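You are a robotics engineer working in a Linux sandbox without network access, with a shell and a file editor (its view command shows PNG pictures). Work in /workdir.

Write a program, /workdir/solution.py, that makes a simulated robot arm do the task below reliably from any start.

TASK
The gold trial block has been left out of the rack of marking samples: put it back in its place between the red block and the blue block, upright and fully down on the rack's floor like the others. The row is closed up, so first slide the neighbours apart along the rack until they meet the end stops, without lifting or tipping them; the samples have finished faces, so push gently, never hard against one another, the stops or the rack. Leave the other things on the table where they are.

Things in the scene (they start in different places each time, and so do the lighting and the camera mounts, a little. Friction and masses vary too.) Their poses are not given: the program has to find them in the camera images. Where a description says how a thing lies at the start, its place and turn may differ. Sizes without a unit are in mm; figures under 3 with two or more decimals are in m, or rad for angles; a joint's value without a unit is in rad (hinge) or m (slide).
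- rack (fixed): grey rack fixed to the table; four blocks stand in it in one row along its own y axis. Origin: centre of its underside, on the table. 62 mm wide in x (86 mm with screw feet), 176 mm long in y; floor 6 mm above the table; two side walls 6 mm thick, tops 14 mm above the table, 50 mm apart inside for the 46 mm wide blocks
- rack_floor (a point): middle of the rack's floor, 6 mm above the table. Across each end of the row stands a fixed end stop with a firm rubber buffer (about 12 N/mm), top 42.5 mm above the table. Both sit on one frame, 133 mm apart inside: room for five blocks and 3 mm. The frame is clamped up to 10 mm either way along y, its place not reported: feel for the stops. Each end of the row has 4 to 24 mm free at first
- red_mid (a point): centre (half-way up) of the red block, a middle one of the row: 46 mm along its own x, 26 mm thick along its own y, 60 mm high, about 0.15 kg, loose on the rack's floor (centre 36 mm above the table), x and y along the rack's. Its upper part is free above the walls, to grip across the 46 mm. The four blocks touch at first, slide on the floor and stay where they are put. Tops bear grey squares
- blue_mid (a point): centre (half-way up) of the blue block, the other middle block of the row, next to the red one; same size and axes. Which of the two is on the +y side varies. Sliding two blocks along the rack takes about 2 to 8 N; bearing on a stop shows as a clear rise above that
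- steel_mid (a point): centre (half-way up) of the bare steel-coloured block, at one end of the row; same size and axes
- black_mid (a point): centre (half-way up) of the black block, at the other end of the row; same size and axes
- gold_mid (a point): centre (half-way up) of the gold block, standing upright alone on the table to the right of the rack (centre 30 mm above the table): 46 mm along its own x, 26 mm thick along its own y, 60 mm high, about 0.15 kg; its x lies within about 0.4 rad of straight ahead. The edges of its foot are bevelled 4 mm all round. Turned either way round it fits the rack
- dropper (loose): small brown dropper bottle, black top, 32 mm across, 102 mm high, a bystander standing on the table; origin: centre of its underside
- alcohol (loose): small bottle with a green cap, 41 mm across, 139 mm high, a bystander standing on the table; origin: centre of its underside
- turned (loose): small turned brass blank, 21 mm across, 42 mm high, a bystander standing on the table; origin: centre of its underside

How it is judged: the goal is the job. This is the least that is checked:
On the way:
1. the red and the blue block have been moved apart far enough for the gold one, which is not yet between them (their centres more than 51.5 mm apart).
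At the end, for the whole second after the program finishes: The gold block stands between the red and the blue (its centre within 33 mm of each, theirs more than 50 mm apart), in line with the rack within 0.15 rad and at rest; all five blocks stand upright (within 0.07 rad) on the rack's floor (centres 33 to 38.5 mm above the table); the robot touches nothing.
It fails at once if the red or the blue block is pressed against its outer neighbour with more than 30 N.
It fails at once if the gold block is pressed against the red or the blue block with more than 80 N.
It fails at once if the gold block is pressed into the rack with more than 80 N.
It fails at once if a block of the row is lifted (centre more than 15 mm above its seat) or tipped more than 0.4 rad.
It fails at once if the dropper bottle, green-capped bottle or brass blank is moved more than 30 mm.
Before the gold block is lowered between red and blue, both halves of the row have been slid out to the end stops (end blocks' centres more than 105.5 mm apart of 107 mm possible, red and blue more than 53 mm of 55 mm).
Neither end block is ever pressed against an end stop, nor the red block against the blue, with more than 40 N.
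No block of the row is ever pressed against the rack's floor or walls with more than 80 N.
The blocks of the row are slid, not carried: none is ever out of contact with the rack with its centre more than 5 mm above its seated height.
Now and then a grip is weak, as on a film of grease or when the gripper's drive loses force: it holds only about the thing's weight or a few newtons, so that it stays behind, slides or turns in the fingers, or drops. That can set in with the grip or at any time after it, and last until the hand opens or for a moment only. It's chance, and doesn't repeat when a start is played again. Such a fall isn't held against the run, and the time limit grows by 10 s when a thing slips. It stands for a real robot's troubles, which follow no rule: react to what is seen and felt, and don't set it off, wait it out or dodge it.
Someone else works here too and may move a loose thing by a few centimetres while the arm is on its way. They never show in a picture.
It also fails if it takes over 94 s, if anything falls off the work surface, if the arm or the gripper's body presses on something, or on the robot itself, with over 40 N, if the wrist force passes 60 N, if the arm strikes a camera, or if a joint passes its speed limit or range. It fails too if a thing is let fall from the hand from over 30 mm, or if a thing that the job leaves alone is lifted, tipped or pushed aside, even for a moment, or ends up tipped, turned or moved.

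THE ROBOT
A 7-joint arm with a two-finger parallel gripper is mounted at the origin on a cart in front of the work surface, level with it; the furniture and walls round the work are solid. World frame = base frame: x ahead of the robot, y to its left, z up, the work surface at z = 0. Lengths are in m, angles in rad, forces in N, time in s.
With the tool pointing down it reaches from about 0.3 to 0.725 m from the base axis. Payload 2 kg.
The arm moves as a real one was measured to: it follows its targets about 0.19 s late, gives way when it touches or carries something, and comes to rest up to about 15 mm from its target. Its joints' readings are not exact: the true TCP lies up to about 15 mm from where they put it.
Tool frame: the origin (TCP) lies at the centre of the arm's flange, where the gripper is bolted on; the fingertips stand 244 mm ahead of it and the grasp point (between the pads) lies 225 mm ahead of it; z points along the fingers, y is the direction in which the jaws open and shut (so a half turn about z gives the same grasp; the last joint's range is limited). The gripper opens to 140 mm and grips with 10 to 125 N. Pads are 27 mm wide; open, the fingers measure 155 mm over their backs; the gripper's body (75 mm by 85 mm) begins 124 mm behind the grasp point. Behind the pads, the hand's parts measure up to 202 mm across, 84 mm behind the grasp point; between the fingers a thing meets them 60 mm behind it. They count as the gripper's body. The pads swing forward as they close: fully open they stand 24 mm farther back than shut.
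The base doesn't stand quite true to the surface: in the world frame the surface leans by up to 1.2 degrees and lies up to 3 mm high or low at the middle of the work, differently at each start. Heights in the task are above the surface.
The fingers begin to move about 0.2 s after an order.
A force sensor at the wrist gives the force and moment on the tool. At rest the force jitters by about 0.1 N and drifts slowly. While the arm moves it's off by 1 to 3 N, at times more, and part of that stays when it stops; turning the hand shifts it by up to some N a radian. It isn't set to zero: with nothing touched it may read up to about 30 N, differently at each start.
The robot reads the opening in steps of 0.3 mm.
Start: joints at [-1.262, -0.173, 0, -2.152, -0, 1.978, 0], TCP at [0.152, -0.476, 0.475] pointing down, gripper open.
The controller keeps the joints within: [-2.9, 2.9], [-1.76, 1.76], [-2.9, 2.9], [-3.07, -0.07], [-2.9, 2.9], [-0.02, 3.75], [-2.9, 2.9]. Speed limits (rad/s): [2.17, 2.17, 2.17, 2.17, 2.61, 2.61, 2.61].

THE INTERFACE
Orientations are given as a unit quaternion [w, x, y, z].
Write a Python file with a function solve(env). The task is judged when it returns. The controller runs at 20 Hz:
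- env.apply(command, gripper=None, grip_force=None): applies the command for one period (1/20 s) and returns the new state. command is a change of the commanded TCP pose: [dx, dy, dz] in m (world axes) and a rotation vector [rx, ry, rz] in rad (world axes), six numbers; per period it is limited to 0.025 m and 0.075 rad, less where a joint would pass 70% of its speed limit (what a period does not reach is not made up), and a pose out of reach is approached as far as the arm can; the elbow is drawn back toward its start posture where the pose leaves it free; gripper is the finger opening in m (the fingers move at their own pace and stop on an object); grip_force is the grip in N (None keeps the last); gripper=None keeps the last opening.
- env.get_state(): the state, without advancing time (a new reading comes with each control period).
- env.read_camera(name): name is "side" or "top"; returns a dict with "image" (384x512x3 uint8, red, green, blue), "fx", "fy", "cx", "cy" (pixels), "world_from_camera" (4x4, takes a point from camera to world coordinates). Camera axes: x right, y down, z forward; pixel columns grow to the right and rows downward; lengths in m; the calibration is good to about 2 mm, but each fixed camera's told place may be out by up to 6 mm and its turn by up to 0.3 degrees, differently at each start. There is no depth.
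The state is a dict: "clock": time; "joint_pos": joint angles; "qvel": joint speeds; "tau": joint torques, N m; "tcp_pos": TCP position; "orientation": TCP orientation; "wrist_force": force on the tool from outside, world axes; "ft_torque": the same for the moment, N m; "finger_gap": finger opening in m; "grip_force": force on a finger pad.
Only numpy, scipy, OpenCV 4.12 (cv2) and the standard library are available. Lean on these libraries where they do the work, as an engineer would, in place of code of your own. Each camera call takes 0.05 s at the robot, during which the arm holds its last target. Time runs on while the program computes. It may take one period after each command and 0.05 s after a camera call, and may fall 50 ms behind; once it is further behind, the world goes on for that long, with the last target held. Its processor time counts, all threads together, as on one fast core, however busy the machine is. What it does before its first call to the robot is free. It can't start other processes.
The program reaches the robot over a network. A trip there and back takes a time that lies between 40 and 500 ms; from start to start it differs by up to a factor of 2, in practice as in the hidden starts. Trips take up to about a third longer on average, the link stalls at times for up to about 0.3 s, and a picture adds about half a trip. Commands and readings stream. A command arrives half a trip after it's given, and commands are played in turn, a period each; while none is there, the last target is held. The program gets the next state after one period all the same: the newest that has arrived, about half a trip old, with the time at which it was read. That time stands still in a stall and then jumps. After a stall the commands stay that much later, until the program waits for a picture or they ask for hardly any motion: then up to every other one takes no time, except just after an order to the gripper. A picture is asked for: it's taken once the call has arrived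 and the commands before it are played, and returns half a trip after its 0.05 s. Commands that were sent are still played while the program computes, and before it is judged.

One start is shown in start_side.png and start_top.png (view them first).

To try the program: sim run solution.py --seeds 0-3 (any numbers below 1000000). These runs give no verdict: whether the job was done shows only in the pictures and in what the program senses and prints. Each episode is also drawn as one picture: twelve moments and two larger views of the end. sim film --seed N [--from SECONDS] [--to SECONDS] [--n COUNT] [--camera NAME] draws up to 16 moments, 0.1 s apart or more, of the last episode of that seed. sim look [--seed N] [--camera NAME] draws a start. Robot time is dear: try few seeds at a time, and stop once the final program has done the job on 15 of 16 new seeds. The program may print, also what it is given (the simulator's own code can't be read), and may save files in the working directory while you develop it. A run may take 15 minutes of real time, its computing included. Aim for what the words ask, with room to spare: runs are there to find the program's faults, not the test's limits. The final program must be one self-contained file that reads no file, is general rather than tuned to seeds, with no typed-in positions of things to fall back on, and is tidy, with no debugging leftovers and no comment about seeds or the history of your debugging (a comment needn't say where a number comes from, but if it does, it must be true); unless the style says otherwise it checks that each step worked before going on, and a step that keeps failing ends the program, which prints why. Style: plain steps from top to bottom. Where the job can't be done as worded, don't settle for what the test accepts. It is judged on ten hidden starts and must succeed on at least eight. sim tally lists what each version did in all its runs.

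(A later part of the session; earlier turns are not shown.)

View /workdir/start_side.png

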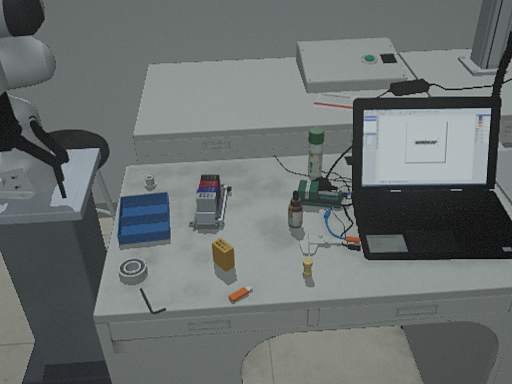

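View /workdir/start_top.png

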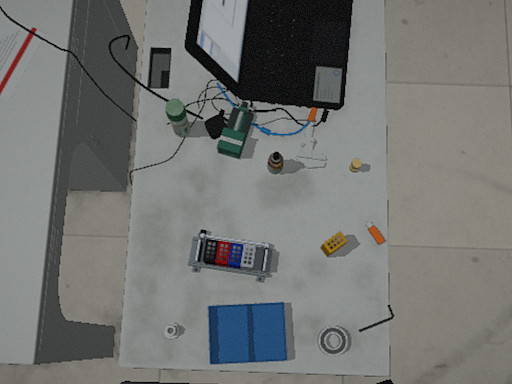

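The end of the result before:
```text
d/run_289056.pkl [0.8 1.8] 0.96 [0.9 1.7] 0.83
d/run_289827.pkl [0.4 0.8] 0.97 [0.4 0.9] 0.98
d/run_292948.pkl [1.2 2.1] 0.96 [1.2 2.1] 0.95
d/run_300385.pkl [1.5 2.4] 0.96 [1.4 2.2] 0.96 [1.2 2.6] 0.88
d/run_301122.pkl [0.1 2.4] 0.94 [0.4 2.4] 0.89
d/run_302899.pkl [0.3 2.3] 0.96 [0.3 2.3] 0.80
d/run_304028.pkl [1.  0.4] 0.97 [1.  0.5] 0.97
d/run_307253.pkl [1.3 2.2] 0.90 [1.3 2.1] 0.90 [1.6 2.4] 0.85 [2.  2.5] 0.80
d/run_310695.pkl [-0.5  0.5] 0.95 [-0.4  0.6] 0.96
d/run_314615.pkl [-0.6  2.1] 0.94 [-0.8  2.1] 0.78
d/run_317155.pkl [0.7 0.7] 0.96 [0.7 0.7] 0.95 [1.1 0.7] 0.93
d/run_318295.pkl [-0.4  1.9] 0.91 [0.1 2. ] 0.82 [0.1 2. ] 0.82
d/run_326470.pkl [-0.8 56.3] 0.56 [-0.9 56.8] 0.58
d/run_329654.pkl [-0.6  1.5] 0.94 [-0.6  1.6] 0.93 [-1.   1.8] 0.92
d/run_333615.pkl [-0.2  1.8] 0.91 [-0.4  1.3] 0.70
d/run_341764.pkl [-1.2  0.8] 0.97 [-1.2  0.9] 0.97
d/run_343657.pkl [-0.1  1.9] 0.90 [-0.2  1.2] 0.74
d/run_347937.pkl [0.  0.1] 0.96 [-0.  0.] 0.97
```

```bash
cd /workdir; cat solution.py wrap.py > dbg.py; cp dbg.py dbg_a.py; cp dbg.py dbg_b.py
cat >> dbg_a.py <<'E'
_eg=enter_gap
def enter_gap(arm,seat): _eg(arm,seat-0.005*turn(arm.yaw)[:,1])
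E
cat >> dbg_b.py <<'E'
_sg2=seat_gold;_once=[]
def seat_gold(arm,hold,row):
    if _once: return _sg2(arm,hold,row)
    _once.append(1);arm.creep(arm.aim-0.033*turn(arm.yaw)[:,1],within=.003);arm.tare();arm.lower(arm.aim[2]-.03,.02);raise Retry('injected')
E
sim run dbg_a.py --seeds 15 | grep -v -e find_row; sim run dbg_b.py --seeds 10 | grep -v -e find_row
```

```text
seed 15: ran (61.05 s, 0.89 s of it while the program computed)
  peaks (forces smoothed over 0.04 s; joint_speed as a share of its limit): {'wrist_N': 12.8, 'joint_speed': 0.53}
  printed:
      9.4 tie_arm_to_scene [-0.005   0.0136  0.0008] 0.94 0.98 0.97 0.96 0.97 1.00 0.97
      16.7 slide_half 0.008894554064547993 0.90 0.90
      24.3 slide_half 0.022547486031693337 0.88 0.88 0.87
    red and blue are 54.0 mm apart
      27.5 find_gold [ 0.544  -0.3851  0.0572  0.4616] 0.27 0.98 0.98 0.95
      30.9 gold_error [0.0002 0.     0.0024] 0.93
      32.6 gold_error [0.0005 0.     0.0025] 0.89
      38.3 grip_gold [-0.     -0.0002  0.0224] 
      39.2 gold_error [0.0018 0.     0.0016] 0.96
      43.7 gold_error [0.0003 0.     0.0012] 0.96
    the gold block catches at the gap's edge
       middle [-0.      0.0012  0.0287]
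       end [ 0.0009  0.0008 -0.    ] [-1.5909  0.2348  9.886 ] grip 32
      59.4 find_gold [ 0.564  -0.1853  0.0667 -0.2292] 0.99 0.99 0.61 0.92
    the gold block is back in its place
    log 301122
seed 15 drawn, picture: /workdir/pics/film_34_15.png
1 run
seed 10: ran (76.83 s, 1.09 s of it while the program computed)
  peaks (forces smoothed over 0.04 s; joint_speed as a share of its limit): {'wrist_N': 11.91, 'joint_speed': 0.53}
  printed:
      9.4 tie_arm_to_scene [-0.0044  0.0103 -0.003 ] 0.93 1.00 1.00 1.00 0.99 1.00 1.00
      16.7 slide_half 0.014788217878201134 0.86 0.90
      23.7 slide_half 0.01689820344421562 0.79 0.78
    red and blue are 54.5 mm apart
      27.0 find_gold [ 0.4198 -0.4278  0.061  -0.0554] 0.99 0.99 0.99 0.94
      30.7 gold_error [-0.0002  0.      0.0018] 0.90
      32.4 gold_error [-0.0003  0.      0.0013] 0.68
      38.5 grip_gold [-0.     -0.0003  0.0226] 
      39.3 gold_error [0.0046 0.     0.0014] 0.88
      43.9 gold_error [-0.  0. -0.] 0.96
    injected
      50.1 find_gold [ 0.5883 -0.1661  0.1263 -0.0801] 0.98 0.98 0.98 0.97
      53.2 gold_error [-0.0002  0.      0.0016] 0.98
      54.8 gold_error [-0.0002  0.      0.0014] 0.95
      59.8 grip_gold [-0.     -0.0008  0.0226] 
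      60.6 gold_error [0.0014 0.     0.0011] 0.97
      63.5 gold_error [0.0007 0.     0.0009] 0.97
    the gold block turns in the fingers
       middle [-0.      0.0001  0.0298]
       end [ 0.0002 -0.0008 -0.0078] [-2.1667  1.4241 10.3558] grip 44
      75.2 find_gold [ 0.5897 -0.131   0.0662 -0.0755] 0.98 0.98 0.98 0.96
    the gold block is back in its place
    log 333615
seed 10 drawn, picture: /workdir/pics/film_35_10.png
1 run
```

View /workdir/pics/film_35_10.png

```bash
cd /workdir; sed -n '1,300p' solution.py
```

```bash
cd /workdir; sed -n '301,$p' solution.py
```

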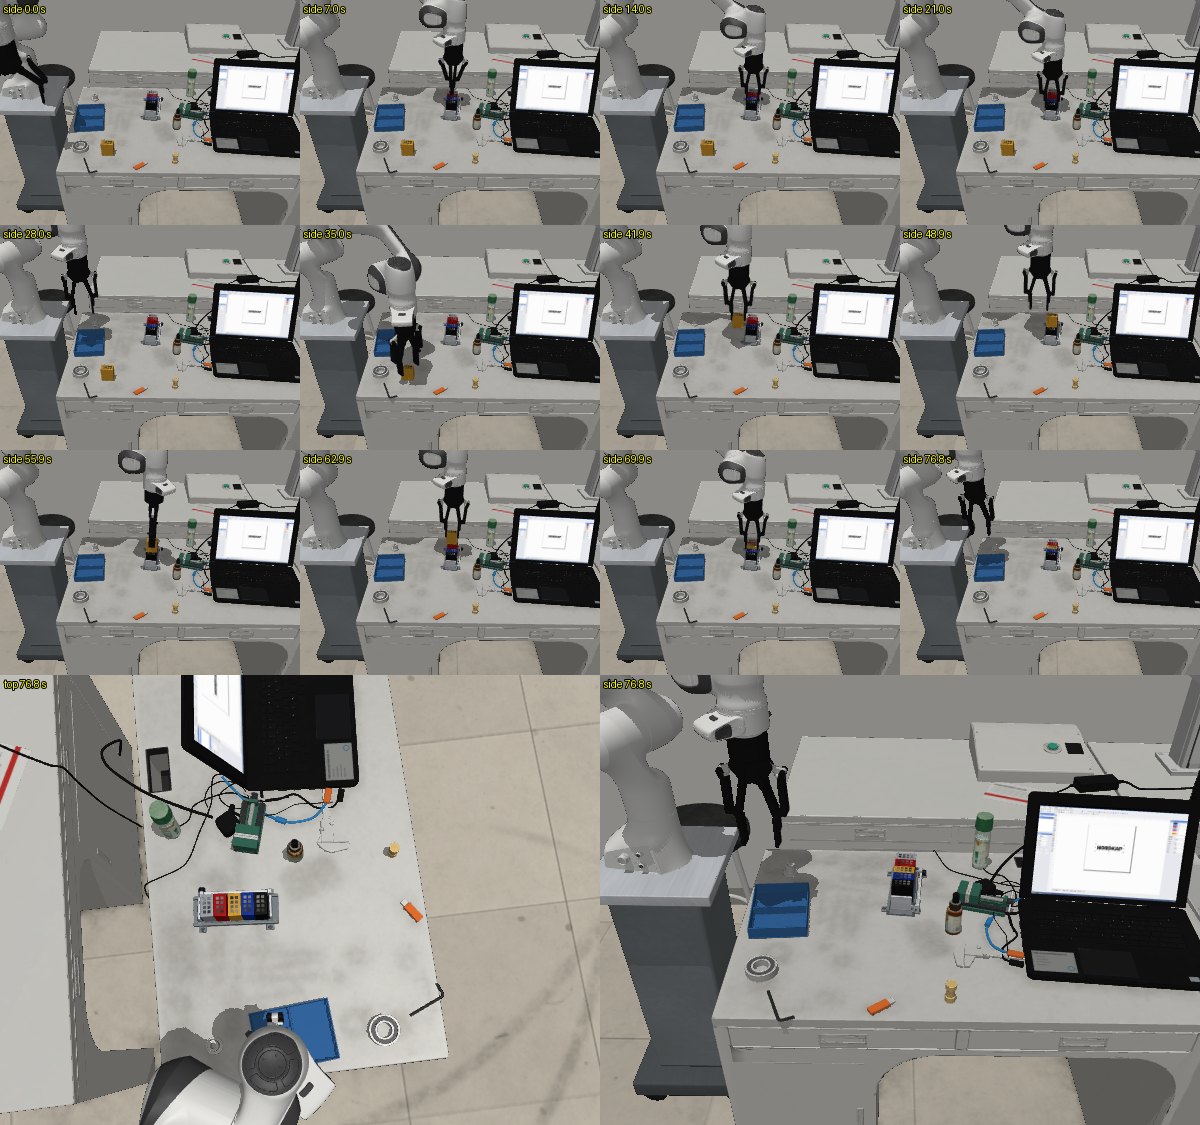

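```text
"""Put the gold block back between the red and the blue block of the rack.

Places are given in the top camera's idea of the world ("scene"), with the table at z = 0.
The side camera is lined up with the scene on the blocks, and the arm's readings are tied
to it by looking at the fingers and touching the top of the row.
A block's pose is [x, y, height of its top, yaw].
"""
from collections import deque, namedtuple

import cv2
import numpy as np
from scipy.optimize import least_squares
from scipy.spatial.transform import Rotation

WIDE, THICK, HIGH = 0.046, 0.026, 0.060     # a block
ROW_TOP = 0.066                             # top of a seated block
WALL_TOP = 0.014
TIP = 0.244                                 # flange to the tips of the shut fingers
PAD_WIDE, PAD_THICK = 0.027, 0.007
DT = 0.05

# The pose midway between the middle blocks, their centres' distance, and their colours from right (-y) to left.
Row = namedtuple("Row", "pose apart colours")


class Failed(Exception):
    """A step cannot be completed."""


class Retry(Exception):
    """A try with the gold block went wrong; it is worth another look and another try."""


def turn(yaw):
    return Rotation.from_euler("z", yaw).as_matrix()


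# ---------------------------------------------------------------- seeing

HUES = {"red": (172, 6), "blue": (109, 130), "gold": (17, 32)}
CORNERS = np.array([[-1, -1], [1, -1], [1, 1], [-1, 1]])
FACES = np.array([np.insert(CORNERS, axis, sign, axis=1) for axis in range(3) for sign in (-1, 1)])
SQUARES = np.array([np.insert(CORNERS * 0.003 + [i * 0.009, j * 0.0045], 2, 0, axis=1)
                    for i in (-1.5, -0.5, 0.5, 1.5) for j in (-1, 1)])
FINE = 8                                    # samples per pixel edge when drawing a model


class View:
    """One picture with its camera; shift (pixels) corrects the camera's told pose."""

    def __init__(self, shot, shift=(0.0, 0.0)):
        self.image = np.asarray(shot["image"], np.uint8)
        pose = np.asarray(shot["world_from_camera"])
        self.axes, self.eye = pose[:3, :3], pose[:3, 3]
        self.focal = np.array([shot["fx"], shot["fy"]])
        self.centre = np.array([shot["cx"], shot["cy"]]) + shift

    def project(self, points):
        local = (points - self.eye) @ self.axes
        return local[..., :2] / local[..., 2:] * self.focal + self.centre

    def place(self, pixel, height):
        ray = self.axes @ np.append((pixel - self.centre) / self.focal, 1)
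        return self.eye + ray * (height - self.eye[2]) / ray[2]

    def mask(self, colour, slack=3, vivid=110):
        """0 to 50 where a colour shows, in light, glare or shadow."""
        hue, saturation, value = cv2.split(cv2.cvtColor(self.image, cv2.COLOR_RGB2HSV).astype(np.float32))
        low, high = HUES[colour][0] - slack, HUES[colour][1] + slack
        strength = np.minimum((saturation - 30) / (vivid - 30), (saturation * value / 255 - 12) / 28)
        return ((hue - low) % 180 <= (high - low) % 180) * (50 * np.clip(strength, 0, 1))

    def blobs(self, colour):
        """Centres (pixels) of the patches of a colour within the arm's reach, largest first."""
        _, _, stats, centres = cv2.connectedComponentsWithStats(np.uint8(self.mask(colour, 0, 150) > 31))
        areas = stats[1:, cv2.CC_STAT_AREA]
        pixels = [centres[i + 1] for i in np.argsort(-areas) if 40 < areas[i] < 1200]
        return [p for p in pixels if 0.25 < np.linalg.norm(self.place(p, HIGH)[:2]) < 0.85]

    def chroma(self):
        rgb = self.image.astype(np.float32)
        return rgb[..., [0, 2]] - rgb[..., [1]]

    def goldness(self):
        rgb = self.image.astype(np.float32)
        return np.maximum(rgb[..., :2].min(axis=2, keepdims=True) - rgb[..., 2:], 0)

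    def darkness(self, window):
        """0 to 50 where the picture is as black as the fingers in the window, which glare can turn grey."""
        value = self.image.mean(axis=2)
        black, grey = np.percentile(value[window], [3, 45])
        span = np.clip(grey - black, 10, 65)
        return np.float32(50 * np.clip((0.8 - (value - black) / span) / 0.55, 0, 1))


def block(pose, coloured=True, high=HIGH - 0.0026):
    """A box to be drawn: centre, axes, half sizes, and whether it shows or only hides others.
    By default it is the gold block, less what its bevel takes off the outline."""
    return pose[:3] - [0, 0, high / 2], turn(pose[3]), np.array([WIDE, THICK, high]) / 2, coloured


def row_boxes(row, apart):
    """The four blocks above the walls, the middle two with their centres `apart`."""
    along = np.append(turn(row[3])[:, 1], 0)
    return [block(row + side * (apart / 2 + outer * THICK) * along, not outer, ROW_TOP - WALL_TOP)
            for side in (-1, 1) for outer in (0, 1)]


def moved(boxes, move):
    return [(centre + move, *rest) for centre, *rest in boxes]


def hiding(boxes):
    return [(*box[:3], False) for box in boxes]


def finger_boxes(tip, axes, gap, shown):
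    half = np.array([PAD_WIDE, PAD_THICK, 0.065]) / 2
    back = half[2] + 0.024 * (gap / 0.14) ** 2      # the pads swing back as they open
    return [(tip + axes @ [0, side * (gap + PAD_THICK) / 2, -back], axes, half, shown) for side in (-1, 1)]


def draw(view, boxes, corner, size):
    """The share of each pixel of a window that each visible face covers."""
    labels = np.zeros((size[1] * FINE, size[0] * FINE), np.uint8)

    def fill(quads, label):
        for quad in ((view.project(quads) - corner + 0.5) * FINE - 0.5) * 16:
            cv2.fillConvexPoly(labels, np.round(quad).astype(np.int32), label, shift=4)

    count = 0
    for centre, axes, half, shown in sorted(boxes, key=lambda b: -np.linalg.norm((b[0] - view.eye)[:2])):
        eye = (view.eye - centre) @ axes
        for face in FACES[FACES.mean(axis=1) @ (eye / half) > 1]:
            count += shown
            fill(centre + (face[None] * half) @ axes.T, count * shown)
        if shown and np.isclose(2 * half[0], WIDE):
            fill(centre + (SQUARES + [0, 0, half[2]]) @ axes.T, 0)
    shares = [cv2.resize(cv2.compare(labels, i + 1, cv2.CMP_EQ), tuple(size), interpolation=cv2.INTER_AREA)
              for i in range(count)]
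    return np.dstack(shares) / np.float32(255)


def fit(view, signal, model, start, steps, around, margin=4):
    """Adjust the numbers of model(numbers) -> boxes until the drawn boxes match the signal
    in a window round the points `around`. Returns the numbers and the share explained."""
    pixels = view.project(around)
    corner = np.maximum(pixels.min(axis=0).astype(int) - margin, 0)
    size = np.minimum(pixels.max(axis=0).astype(int) + margin + 2, signal.shape[1::-1]) - corner
    if size.min() < 4:
        return np.asarray(start), 0.0
    window = signal[corner[1]:corner[1] + size[1], corner[0]:corner[0] + size[0]]

    def soften(layers):
        return cv2.GaussianBlur(layers, (0, 0), blur).reshape(size.prod(), -1).astype(float)

    def misfit(u):
        faces = soften(draw(view, model(start + u * steps), corner, size))
        if signal.ndim == 2:                # a mask shows all faces alike
            faces = faces.sum(axis=1, keepdims=True)
        faces -= faces.mean(axis=0)
        shades = np.linalg.solve(faces.T @ faces + 0.05 * np.eye(faces.shape[1]), faces.T @ seen)
        return (faces @ shades - seen).ravel()

    def slopes(u):
        return np.column_stack([(misfit(u + d) - misfit(u - d)) / 2 for d in np.eye(len(u))])

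    change = np.zeros(len(steps))
    for blur in (2.0, 0.7):
        seen = soften(window)
        seen -= seen.mean(axis=0)
        best = least_squares(misfit, change, slopes, loss="soft_l1", f_scale=10, x_scale=4, ftol=5e-3, max_nfev=8)
        change = best.x
    return start + change * steps, 1 - (np.sum(best.fun ** 2) + 1) / (np.sum(seen ** 2) + 1)


def outline(boxes):
    return np.vstack([centre + (FACES[:2].reshape(-1, 3) * half) @ axes.T
                      for centre, axes, half, shown in boxes if shown])


def find_row(top):
    """The red and the blue block in the top picture."""
    reds, blues = ([top.place(pixel, ROW_TOP) for pixel in top.blobs(colour)] for colour in ("red", "blue"))
    pairs = [(red, blue) for red in reds for blue in blues if np.linalg.norm(red - blue) < 0.07]
    if not pairs:
        raise Failed("the red and the blue block are not to be seen")
    right, left = sorted(pairs[0], key=lambda p: p[1])
    span = left - right
    start = np.array([*(left + right)[:2] / 2, np.arctan2(-span[0], span[1]), np.linalg.norm(span)])

    def model(n):
        return row_boxes(np.insert(n[:3], 2, ROW_TOP), n[3])

    found, match = fit(top, top.chroma(), model, start, [0.001, 0.001, 0.03, 0.001], outline(model(start)))
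    if match < 0.8:
        raise Failed("the red and the blue block do not stand in a row")
    colours = ("red", "blue") if right is pairs[0][0] else ("blue", "red")
    return Row(np.insert(found[:3], 2, ROW_TOP), found[3], colours)


def displacement(side, signal, boxes, around, margin, fixed=()):
    """How far the boxes appear from their supposed place, as a move along x and z."""
    def model(n):
        return [*moved(boxes, [n[0], 0, n[1]]), *fixed]

    found, match = fit(side, signal, model, np.zeros(2), [0.0012, 0.0015], around, margin)
    return np.insert(found, 1, 0), match


class Eyes:
    """The two cameras, the side one lined up with the top one on the row."""

    def __init__(self, arm):
        self.arm = arm
        self.shift = np.zeros(2)

    def top(self):
        return View(self.arm.picture("top"))

    def side(self):
        return View(self.arm.picture("side"), self.shift)

    def line_up(self, row):
        side, boxes = self.side(), row_boxes(row.pose, row.apart)
        move, match = displacement(side, side.chroma(), boxes, outline(boxes), 9)
        if match < 0.6:
            raise Failed("the side camera does not see the row")
        self.shift += side.project(row.pose[:3] + move) - side.project(row.pose[:3])

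    def finger_error(self):
        """Where the shut fingers are seen, from where the arm's readings put them (or None)."""
        side = self.side()
        tip = self.arm.tip
        corner = np.round(side.project(tip)).astype(int) - 7
        shape = draw(side, self.arm.fingers(True), corner, (15, 15)).sum(axis=2)
        near = np.s_[corner[1] - 12:corner[1] + 27, corner[0] - 12:corner[0] + 27]
        dark = side.darkness(near)
        spot = cv2.minMaxLoc(cv2.matchTemplate(dark[near], 50 * shape, cv2.TM_SQDIFF))[2]
        per_metre = (side.project(tip + 0.01 * np.eye(3)[::2]) - side.project(tip)).T / 0.01
        rough = np.insert(np.linalg.solve(per_metre, np.subtract(spot, 12)), 1, 0)
        boxes = moved(self.arm.fingers(True), rough)
        move, match = displacement(side, dark, boxes, tip + rough + [[-0.01, 0, 0.01], [0.01, 0, -0.008]], 3)
        return rough + move if match > 0.75 else None

    def find_gold(self, others):
        """The pose of the gold block, which must stand upright, from both cameras."""
        top, side = self.top(), self.side()
        heights = np.arange(0.01, 0.11, 0.002)
        pairs = [(np.linalg.norm(side.project(place) - pixel), place)
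                 for blob in top.blobs("gold")[:1] for pixel in side.blobs("gold")
                 for place in (top.place(blob, z) for z in heights)]
        if not pairs:
            raise Failed("the gold block is not to be seen")
        place = min(pairs, key=lambda pair: pair[0])[1]
        height = ROW_TOP + HIGH if place[2] > 0.08 else HIGH
        place = top.place(top.project(place), height - 0.01)

        def model(n):
            return [block(np.insert(n, 2, height))] + hiding(others if height == HIGH else [])

        starts = [np.append(place[:2], yaw) for yaw in (-np.pi / 3, 0, np.pi / 3)]
        around, signal = np.vstack([outline(model(start)) for start in starts]), top.goldness()
        found, match = max((fit(top, signal, model, start, [0.001, 0.001, 0.05], around, 3) for start in starts),
                           key=lambda result: result[1])
        pixel, yaw = top.project(np.append(found[:2], height)), (found[2] + np.pi / 2) % np.pi - np.pi / 2

        def on_ray(n):
            return [block(np.append(top.place(pixel, n[0]), yaw))] + others

        around = outline(on_ray([height])[:1])
        (height,), side_match = fit(side, side.chroma(), on_ray, [height + 0.003], [0.0015], around)
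        if match < 0.75 or side_match < 0.5 or height < HIGH - 0.012:
            raise Failed("the gold block does not stand upright")
        return np.append(top.place(pixel, height), yaw)

    def gold_error(self, pose, others=()):
        """Where the side camera sees the gold block, from the given pose (infinite if not near it)."""
        side = self.side()
        boxes, fixed = [block(pose)], hiding(others) + self.arm.fingers(False)
        move, match = displacement(side, side.mask("gold"), boxes, outline(boxes), 5, fixed)
        return move if match > 0.4 else np.full(3, np.inf)

    def slid(self, colour, half, others, outward, guess):
        """How far the side camera sees one half of the row moved outward."""
        side = self.side()

        def model(n):
            return moved(half, n[0] * outward) + hiding(others) + self.arm.fingers(False)

        (way,), match = fit(side, side.mask(colour), model, [guess], [0.002], outline(model([guess])))
        return way if match > 0.5 else guess


# ---------------------------------------------------------------- moving

DOWN = Rotation.from_euler("xz", [np.pi, -np.pi / 2])      # pointing down, jaws along x
GIVE = 0.004                                # target speed allowed per newton of force to spare, m/s
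FREE = (15, 15, 15)                         # force limits where no contact is expected
LINKS = [(0, 0.333, 0), (0, 0, -1), (0, 0.316, 1), (0.0825, 0, 1), (-0.0825, 0.384, -1), (0, 0, 1),
```

```text
         (0.088, 0.107, 1)]                 # length, offset, twist in quarter turns
JOINT_FRICTION = np.array([0.25, 1.0, 0.25, 1.0, 0.5, 0.6, 0.35])
JOINT_STIFFNESS = np.diag([40, 30, 50, 25, 35, 25, 10])
FLANGE_STIFFNESS = np.diag([400, 400, 400, 15, 15, 15])


def jacobian(angles):
    """Flange motion per joint motion."""
    origin, frame, origins, axes = np.zeros(3), np.eye(3), [], []
    for (length, offset, twist), angle in zip(LINKS, angles):
        origin = origin + length * frame[:, 0]
        frame = frame @ Rotation.from_euler("XZ", [twist * np.pi / 2, angle]).as_matrix()
        origin = origin + offset * frame[:, 2]
        origins.append(origin)
        axes.append(frame[:, 2])
    return np.hstack([np.cross(axes, origin - origins), axes]).T


class Arm:
    """Steers the fingertips in scene coordinates. Forces are in the axes of a block gripped across its width.
    The pose sent to the robot is the aim, plus a lead against the joints' friction, plus a feedback trim."""

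    def __init__(self, env):
        self.env = env
        self.offset = np.zeros(3)           # scene minus readings
        self.history = deque(maxlen=6)
        self.read(env.get_state())
        self.tare()
        self.sent_turn = self.rotation
        self.aim, self.yaw = self.tip, (self.rotation * DOWN.inv()).as_rotvec()[2]
        self.lead, self.trim = np.zeros(6), np.zeros(6)
        self.drive = np.zeros(7)            # share of each joint's friction that the lead makes up for
        self.leaning = 0.0
        self.trips = []                     # network round trips
        self.stalled = False
        self.caught_up = 0.0                # when the arm will have finished its last flight

    def read(self, state):
        self.state, self.clock, self.gap = state, state["clock"], state["finger_gap"]
        self.rotation = Rotation.from_quat(np.roll(state["orientation"], -1))
        self.history.append(np.r_[state["tcp_pos"] + self.rotation.apply([0, 0, TIP]), state["wrist_force"]])

    @property
    def tip(self):
        return self.history[-1][:3] + self.offset

    @property
    def force(self):
        return (np.array(self.history)[-3:, 3:].mean(axis=0) - self.zero) @ turn(self.yaw)

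    @property
    def speed(self):
        return np.linalg.norm((self.history[-1] - self.history[0])[:3]) / (5 * DT)

    def fingers(self, shown):
        return finger_boxes(self.tip, self.rotation.as_matrix(), self.gap, shown)

    def tare(self):
        self.zero = np.array(self.history)[:, 3:].mean(axis=0)

    def picture(self, name):
        before = self.env.get_state()["clock"]
        shot = self.env.read_camera(name)
        self.read(self.env.get_state())
        self.trips.append((self.clock - before - DT) / 1.5)
        self.stalled = False
        return shot

    def send(self, change=np.zeros(6), **gripper):
        """Move the commanded tip and turn about it for one period. True if a new reading came."""
        before, self.sent_turn = self.sent_turn, Rotation.from_rotvec(change[3:]) * self.sent_turn
        swing = before.apply([0, 0, TIP]) - self.sent_turn.apply([0, 0, TIP])
        state = self.env.apply(np.r_[change[:3] + swing, change[3:]], **gripper)
        fresh = state["clock"] > self.clock
        self.stalled |= not fresh
        if fresh:
            self.read(state)
        return fresh

    def wait(self, seconds):
        end = self.clock + seconds
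        while self.clock < end:
            self.send()

    def jaws(self, gap, force=None):
        """Open or shut the fingers and wait until they rest."""
        self.send(gripper=gap, grip_force=force)
        self.wait(0.3 + np.median(self.trips))
        start = self.clock
        while self.clock < start + 0.8:
            before = self.gap
            self.wait(0.07)
            if abs(self.gap - before) < 0.0004 and (abs(self.gap - gap) < 0.002 or
                                                    (gap < self.gap and self.state["grip_force"] > 1)):
                break

    def overcome(self, motion, error=np.zeros(6)):
        """The change of the lead that helps each joint the way it has to go."""
        to_joints = np.linalg.pinv(jacobian(self.state["joint_pos"]))
        to_flange = np.eye(6)
        to_flange[:3, 3:] = np.cross(np.eye(3), self.rotation.apply([0, 0, TIP]))
        urge = np.where(np.abs(self.state["qvel"]) < 0.005, 150, 25)      # stuck joints are urged harder
        wanted = to_joints @ to_flange
        self.drive = np.clip(self.drive + 1000 * wanted @ motion + urge * (wanted @ error), -1, 1)
        stiffness = FLANGE_STIFFNESS + to_joints.T @ JOINT_STIFFNESS @ to_joints
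        before = self.lead
        self.lead = np.linalg.solve(stiffness @ to_flange, to_joints.T @ (0.8 * JOINT_FRICTION * self.drive))
        return self.lead - before

    def fly(self, goal, yaw, speed=0.4, **gripper):
        """A smooth straight move through free space, without feedback."""
        motion = np.r_[goal - self.aim, 0, 0, yaw - self.yaw]
        way = np.linalg.norm(motion[:3])
        seconds = max(1.5 * way / speed, 2.6 * np.sqrt(way), 1.3 * abs(motion[5]), 0.15)
        phase = np.linspace(0, 1, int(seconds / DT) + 2)
        for share in np.diff(phase ** 2 * (3 - 2 * phase)):
            self.send(share * (motion - self.trim) + self.overcome(share * motion), **gripper)
        self.aim, self.yaw, self.trim = np.array(goal), yaw, np.zeros(6)
        self.caught_up = self.clock + 0.3 + np.median(self.trips)

    def tilt(self):
        """The turn that would bring the hand to its aim."""
        return (Rotation.from_euler("xz", [self.leaning, self.yaw]) * DOWN * self.rotation.inv()).as_rotvec()

    def lean(self, angle):
        """Lean the hand about the jaws' axis, until it relaxes."""
        change = np.r_[0, 0, 0, (angle - self.leaning) * turn(self.yaw)[:, 0]]
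        self.leaning = angle
        self.trim += change
        self.send(change)

    def creep(self, goal, speed=0.03, limit=FREE, within=0.001, until=None, patience=2.0):
        """A straight move with feedback, which gives way rather than exceed the force limits.
        True on arrival or as soon as until() holds; False if time runs out."""
        self.wait(self.caught_up - self.clock)
        delay = 0.15 + np.median(self.trips)
        ease = min(1.0, 0.25 / delay)
        axes, limit = turn(self.yaw), np.asarray(limit)
        aims = deque([self.aim] * round(delay / DT))
        due, error = self.aim, np.r_[self.aim - self.tip, self.tilt()]
        for _ in range(int((np.linalg.norm(goal - self.aim) / speed + patience) / ease / DT)):
            if until and until():
                return True
            if np.abs((goal - self.tip) @ axes / [2, 1, 3]).max() < within and \
                    np.abs(self.tilt()).max() < 0.006 + 6 * within and self.speed < 6 * within:
                return True
            rest = goal - self.aim
            step = rest * min(0.35, speed * DT / (np.linalg.norm(rest) + 1e-9))
            spare = ease * GIVE * DT * np.array([self.force - limit, self.force + limit])
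            step = axes @ np.clip(step @ axes, *spare)
            self.aim = self.aim + step
            aims.append(self.aim)
            due = due + 0.4 * (aims.popleft() - due)
            before, error = error, np.r_[due - self.tip, self.tilt()]
            change = ease * (0.2 * (error - before) + 0.8 * DT * error)
            change[:3] = axes @ np.clip((step + change[:3]) @ axes, *spare) - step
            self.trim += change
            step = np.r_[step, 0, 0, 0]
            self.send(step + change + self.overcome(step, ease * error))
            if self.stalled:
                self.picture("side")        # waits for the link and lets the queued commands play out
        return False

    def correct(self, error):
        """The tip is known to be this far from where the readings put it."""
        self.offset = self.offset + error
        self.aim = self.aim + error

    def lower(self, height, speed):
        """Go straight down to a height. True if something is felt on the way."""
        self.creep(at(self.aim, height), speed, (6, 6, 3 + speed / GIVE),
                   until=lambda: self.force[2] > (3 if self.speed < 0.003 else 7))
        return self.force[2] > 3 and self.tip[2] > height + 0.002

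    def rise(self, height, speed=0.3):
        self.fly(at(self.aim, height), self.yaw, speed)

    def relax(self):
        """Take the load off by aiming at where the hand is."""
        change = np.r_[self.tip - self.aim, 0, 0, 0] - self.lead - self.trim
        self.aim, self.lead, self.trim, self.drive = self.tip, np.zeros(6), np.zeros(6), np.zeros(7)
        self.leaning = 0.0
        for _ in range(5):
            self.send(change / 5)


def at(pose, height):
    return np.array([pose[0], pose[1], height])


# ---------------------------------------------------------------- the steps

CLEAR = 0.165                               # fingertips at this height pass over everything
ASIDE = np.array([0.29, -0.19, CLEAR])      # from here the arm hides none of the work from above
OPEN = 0.062
EMPTY = WIDE - 0.007                        # fingers this close hold no block
FULL_SPREAD = 0.055                         # red to blue with both halves at the stops
STOP_FORCE = 10                             # more than sliding takes
CARRY = 0.112                               # the gold block's foot passes over the dropper bottle
GRIP_DEPTH = 0.022                          # of the pads on the gold block
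UNSEEN_TIP = 0.0018                         # the fingers touch this far beyond where their outline ends
TRIES = 4


def tie_arm_to_scene(arm, eyes, row):
    """The side camera fixes the fingers across its line of sight; touching the row fixes them along it."""
    centre, yaw = row.pose[:3], row.pose[3]
    arm.fly(at(centre, CLEAR), yaw, gripper=0.0, grip_force=20)
    arm.creep(arm.aim, within=0.005)
    error = eyes.finger_error()
    if error is None:
        raise Failed("the side camera does not see the fingers")
    arm.correct(error)
    errors = []
    for i in range(5):                      # looks from slightly different places average out the pixels
        arm.fly(at(centre, ROW_TOP + 0.075) + np.multiply(i - 2, [0.001, 0, -0.0024]), yaw)
        arm.wait(0.4 if i == 0 else 0)
        errors.append(eyes.finger_error())
    errors = [error for error in errors if error is not None and np.linalg.norm(error) < 0.004]
    if not errors:
        raise Failed("the side camera has lost the fingers")
    arm.correct(np.mean(errors, axis=0))

    arm.fly(at(centre, ROW_TOP + 0.024), yaw)
    arm.creep(arm.aim, within=0.003)
    arm.tare()
    if not arm.lower(ROW_TOP - 0.024, 0.014):
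        raise Failed("the top of the row was not felt")
    sight = centre - eyes.side().eye
    arm.correct(sight * (ROW_TOP + UNSEEN_TIP - arm.tip[2]) / sight[2])
    arm.rise(ROW_TOP + 0.015)
    arm.jaws(OPEN)


def let_go(arm):
    """Open the fingers and take the load off the arm just as they part."""
    arm.send(gripper=OPEN)
    arm.wait(0.08)
    arm.relax()
    arm.wait(0.1 + np.median(arm.trips))


def step_aside(arm):
    arm.rise(CLEAR, 0.2)
    arm.fly(ASIDE, np.clip(arm.yaw, -0.5, 0.5), gripper=OPEN)
    arm.wait(0.1)


def slide_half(arm, eyes, row, left, other_slid):
    """Slide the left or right middle block and its neighbour to the stop. Returns how far they went."""
    sign = 1 if left else -1
    outward = sign * turn(row.pose[3])[:, 1]
    boxes = row_boxes(row.pose, row.apart)
    half, others = (boxes[2:], boxes[:2]) if left else (boxes[:2], boxes[2:])
    others = moved(others, -other_slid * outward)
    gap, room = row.apart - THICK + other_slid, FULL_SPREAD - row.apart + 0.005
    # In a closed row the pads keep clear of the other half; once there is room they take the middle block alone.
    grip = row.pose[:3] + (row.apart / 2 + max(0.007 - gap, -0.004)) * outward
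    slid = 0.0

    def push():
        return -sign * arm.force[1]

    def at_stop():
        return push() > STOP_FORCE and arm.speed < 0.003

    def travel():
        return (arm.tip - origin) @ outward

    for _ in range(TRIES):
        arm.creep(at(grip + slid * outward, arm.aim[2]), 0.06, within=0.002)
        arm.tare()
        if arm.lower(0.030, 0.04):
            print("the fingers met something beside the row")
            arm.rise(ROW_TOP + 0.015)
            continue
        arm.tare()
        arm.jaws(0.0, 25)
        if abs(arm.gap - WIDE) > 0.005:
            print("the fingers did not close on a block of the row")
            arm.jaws(OPEN)
            continue

        origin = arm.tip - slid * outward - [0, 0, 0.002]
        beyond, furthest = origin + (slid + room + 0.04) * outward, slid + room
        arm.lean(sign * 0.014)              # the wrist yields the other way, which would leave the feet short
        felt = slipped = False
        while not (felt or slipped):
            look_at = slid + 0.007
            stuck = not arm.creep(beyond, 0.016, (2.5, 15, 2.5), patience=0,
                                  until=lambda: at_stop() or travel() > look_at)
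            felt = at_stop()
            seen = eyes.slid(row.colours[left], half, others, outward, travel())
            slipped = stuck or travel() > min(seen + 0.005, furthest)
            slid = max(seen - 0.001, 0) if slipped else travel()
        # Open under a light push: a hard one makes the blocks rebound, and none at all draws them back.
        arm.creep(arm.aim, 0.05, (2, 2, 2), patience=1.8,
                  until=lambda: push() < 3.2 and np.abs(arm.tilt()[:2]).max() < 0.008)
        let_go(arm)
        if not slipped:
            return slid
        print("the grip on the row slipped")
    raise Failed("the blocks do not slide to the stop")


def spread_row(arm, eyes, row):
    """Slide both halves to the stops and check the gap from above. Returns the opened row."""
    for _ in range(TRIES):
        slid = slide_half(arm, eyes, row, True, 0.0)
        slide_half(arm, eyes, row, False, slid)
        step_aside(arm)
        seen, along = find_row(eyes.top()), np.append(turn(row.pose[3])[:, 1], 0)
        row = seen._replace(pose=row.pose + along * ((seen.pose - row.pose) @ along))
        print(f"red and blue are {1000 * row.apart:.1f} mm apart")
        if row.apart > FULL_SPREAD - 0.0013:
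            return row
        arm.fly(at(row.pose, CLEAR), row.pose[3])
        arm.rise(ROW_TOP + 0.015)
    raise Failed("the row does not open to the stops")


def grip_gold(arm, eyes, gold):
    """Take the gold block across its width. Returns its top's place from the fingertips, in its own axes."""
    crosswise = gold[3] - np.copysign(np.pi / 2, gold[3] - 0.3)
    arm.fly(at(gold, CLEAR), crosswise)
    arm.rise(gold[2] + 0.025)
    arm.creep(arm.aim, within=0.003)
    if np.linalg.norm(eyes.gold_error(gold)) > 0.007:
        raise Retry("the gold block has been moved")
    arm.tare()
    if arm.lower(gold[2] - 0.014, 0.04):
        raise Retry("the fingers met something on the way down to the gold block")
    if np.linalg.norm(eyes.gold_error(gold)) > 0.007:
        raise Retry("the gold block has been moved")

    # The pads are wider than the block and must enter the gap with it, so it has to sit in their
    # middle: a pinch across its thickness puts it there before the hand turns to the real grip.
    arm.jaws(0.0, 20)
    arm.wait(0.1)
    centre = at(arm.tip, gold[2])
    if abs(arm.gap - THICK) > 0.003:
        raise Retry("the fingers missed the gold block")
    arm.jaws(OPEN + 0.008)
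    arm.fly(arm.aim, gold[3])
    arm.creep(at(centre, gold[2] - GRIP_DEPTH), 0.02, within=0.0006)
    arm.jaws(0.0, 30)
    if abs(arm.gap - WIDE) > 0.005:
        raise Retry("the gold block is not square in the fingers")
    return (centre - arm.tip) @ turn(arm.yaw) * [0, 1, 1]


def check_held(arm):
    if arm.gap < EMPTY:
        raise Retry("the gold block has slipped out of the fingers")


def sunk(arm, eyes, hold):
    """How far the gold block has slid down in the fingers."""
    check_held(arm)
    return -eyes.gold_error(np.append(arm.tip + turn(arm.yaw) @ hold, arm.yaw))[2]


def carry_gold(arm, eyes, hold, row):
    """Bring the gold block over the gap. Returns how it sits in the hand there."""
    standing = arm.aim[2]
    arm.rise(standing + 0.012)
    arm.wait(0.4)
    if abs(sunk(arm, eyes, hold)) > 0.006:
        arm.tare()
        arm.lower(standing, 0.02)
        raise Retry("the gold block stays behind")
    seat = row.pose[:3] - turn(row.pose[3]) @ hold
    arm.rise(max(CARRY + HIGH - hold[2], arm.aim[2]), 0.2)
    arm.fly(at(seat, arm.aim[2]), row.pose[3], 0.2)
    arm.rise(seat[2] + HIGH + 0.022)
    arm.creep(arm.aim, within=0.002)
    slip = sunk(arm, eyes, hold)
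    return hold - [0, 0, slip] if 0.002 < slip < GRIP_DEPTH else hold


def press_down(arm, goal, force):
    """Lower the gold block, giving way sideways. True if it comes to bear on something before the goal."""
    def over():
        borne = arm.force[2] > force and arm.speed < 0.002
        return borne or arm.tip[2] < goal[2] + 0.25 * arm.speed or arm.gap < EMPTY

    arm.creep(goal - [0, 0, 0.03], 0.022, (2, 2, force + 3), until=over, patience=0.8)
    check_held(arm)
    return arm.force[2] > force - 1


def enter_gap(arm, seat):
    """Lower the gold block half-way into the gap, letting its bevels guide it."""
    along = turn(arm.yaw)[:, 1]
    for aside in (0, 0.003, -0.003, 0.006, -0.006):
        arm.creep(seat + aside * along + [0, 0, HIGH + 0.005], 0.03, within=0.0008)
        arm.tare()
        if not press_down(arm, seat + aside * along + [0, 0, HIGH / 2], 5):
            return
        print("the gold block catches at the gap's edge")
        arm.creep(at(arm.tip, seat[2] + HIGH + 0.005), 0.03, (2, 2, 15), within=0.002)
    raise Failed("the gold block does not enter the gap")


def feel_middle(arm):
    """Touch both neighbours with the gold block. Returns the tip's place midway."""
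    along = turn(arm.yaw)[:, 1]
    start, sides = arm.aim + along * ((arm.tip - arm.aim) @ along), []
    for sign in (1, -1):
        arm.creep(start + sign * 0.02 * along, 0.014, (2, 7, 8), patience=0,
                  until=lambda: -sign * arm.force[1] > 2.5 or sign * (arm.tip - start) @ along > 0.005)
        sides.append((arm.tip - start) @ along)
        if abs(sides[-1]) > 0.005:
            print("the gold block turns in the fingers")
            return start
    return start + np.mean(sides) * along


def seat_gold(arm, hold, row):
    """Centre the gold block and the pads between the neighbours and set it on the rack's floor."""
    along = turn(row.pose[3])[:, 1]
    seat = row.pose[:3] - turn(row.pose[3]) @ hold
    enter_gap(arm, seat)
    middle = feel_middle(arm) + 0.6 * hold[1] * along
    for aside in (0, 0.002, -0.002):
        arm.creep(middle + aside * along, 0.02, (2, 5, 12), within=0.0005, patience=0.8)
        press_down(arm, at(middle + aside * along, seat[2] - 0.012), 8)
        if arm.tip[2] < max(ROW_TOP - 0.003, seat[2] + 0.003):
            break
        print("the fingertips catch on a neighbour")
        middle = at(middle, arm.tip[2] + 0.003)
    if arm.tip[2] > seat[2] + 0.003:        # the pads rub on a neighbour; a lighter grip lets them pass
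        arm.jaws(0.0, 10)
        press_down(arm, at(arm.tip, seat[2] - 0.008), 12)


def solve(env):
    arm = Arm(env)
    eyes = Eyes(arm)
    try:
        row = find_row(eyes.top())
        eyes.line_up(row)
        tie_arm_to_scene(arm, eyes, row)
        row = spread_row(arm, eyes, row)
        gold = eyes.find_gold(row_boxes(row.pose, row.apart))
        for _ in range(TRIES):
            try:
                hold = grip_gold(arm, eyes, gold)
                hold = carry_gold(arm, eyes, hold, row)
                seat_gold(arm, hold, row)
            except Retry as reason:
                print(reason)
            let_go(arm)
            step_aside(arm)
            gold = eyes.find_gold(row_boxes(row.pose, row.apart))
            if np.all(np.abs(gold - row.pose) < [0.005, 0.005, 0.01, 0.12]) and gold[2] < ROW_TOP + 0.003:
                print("the gold block is back in its place")
                return
        raise Failed("the gold block is still not in its place")
    except Failed as reason:
        print(f"stopped: {reason}")
```

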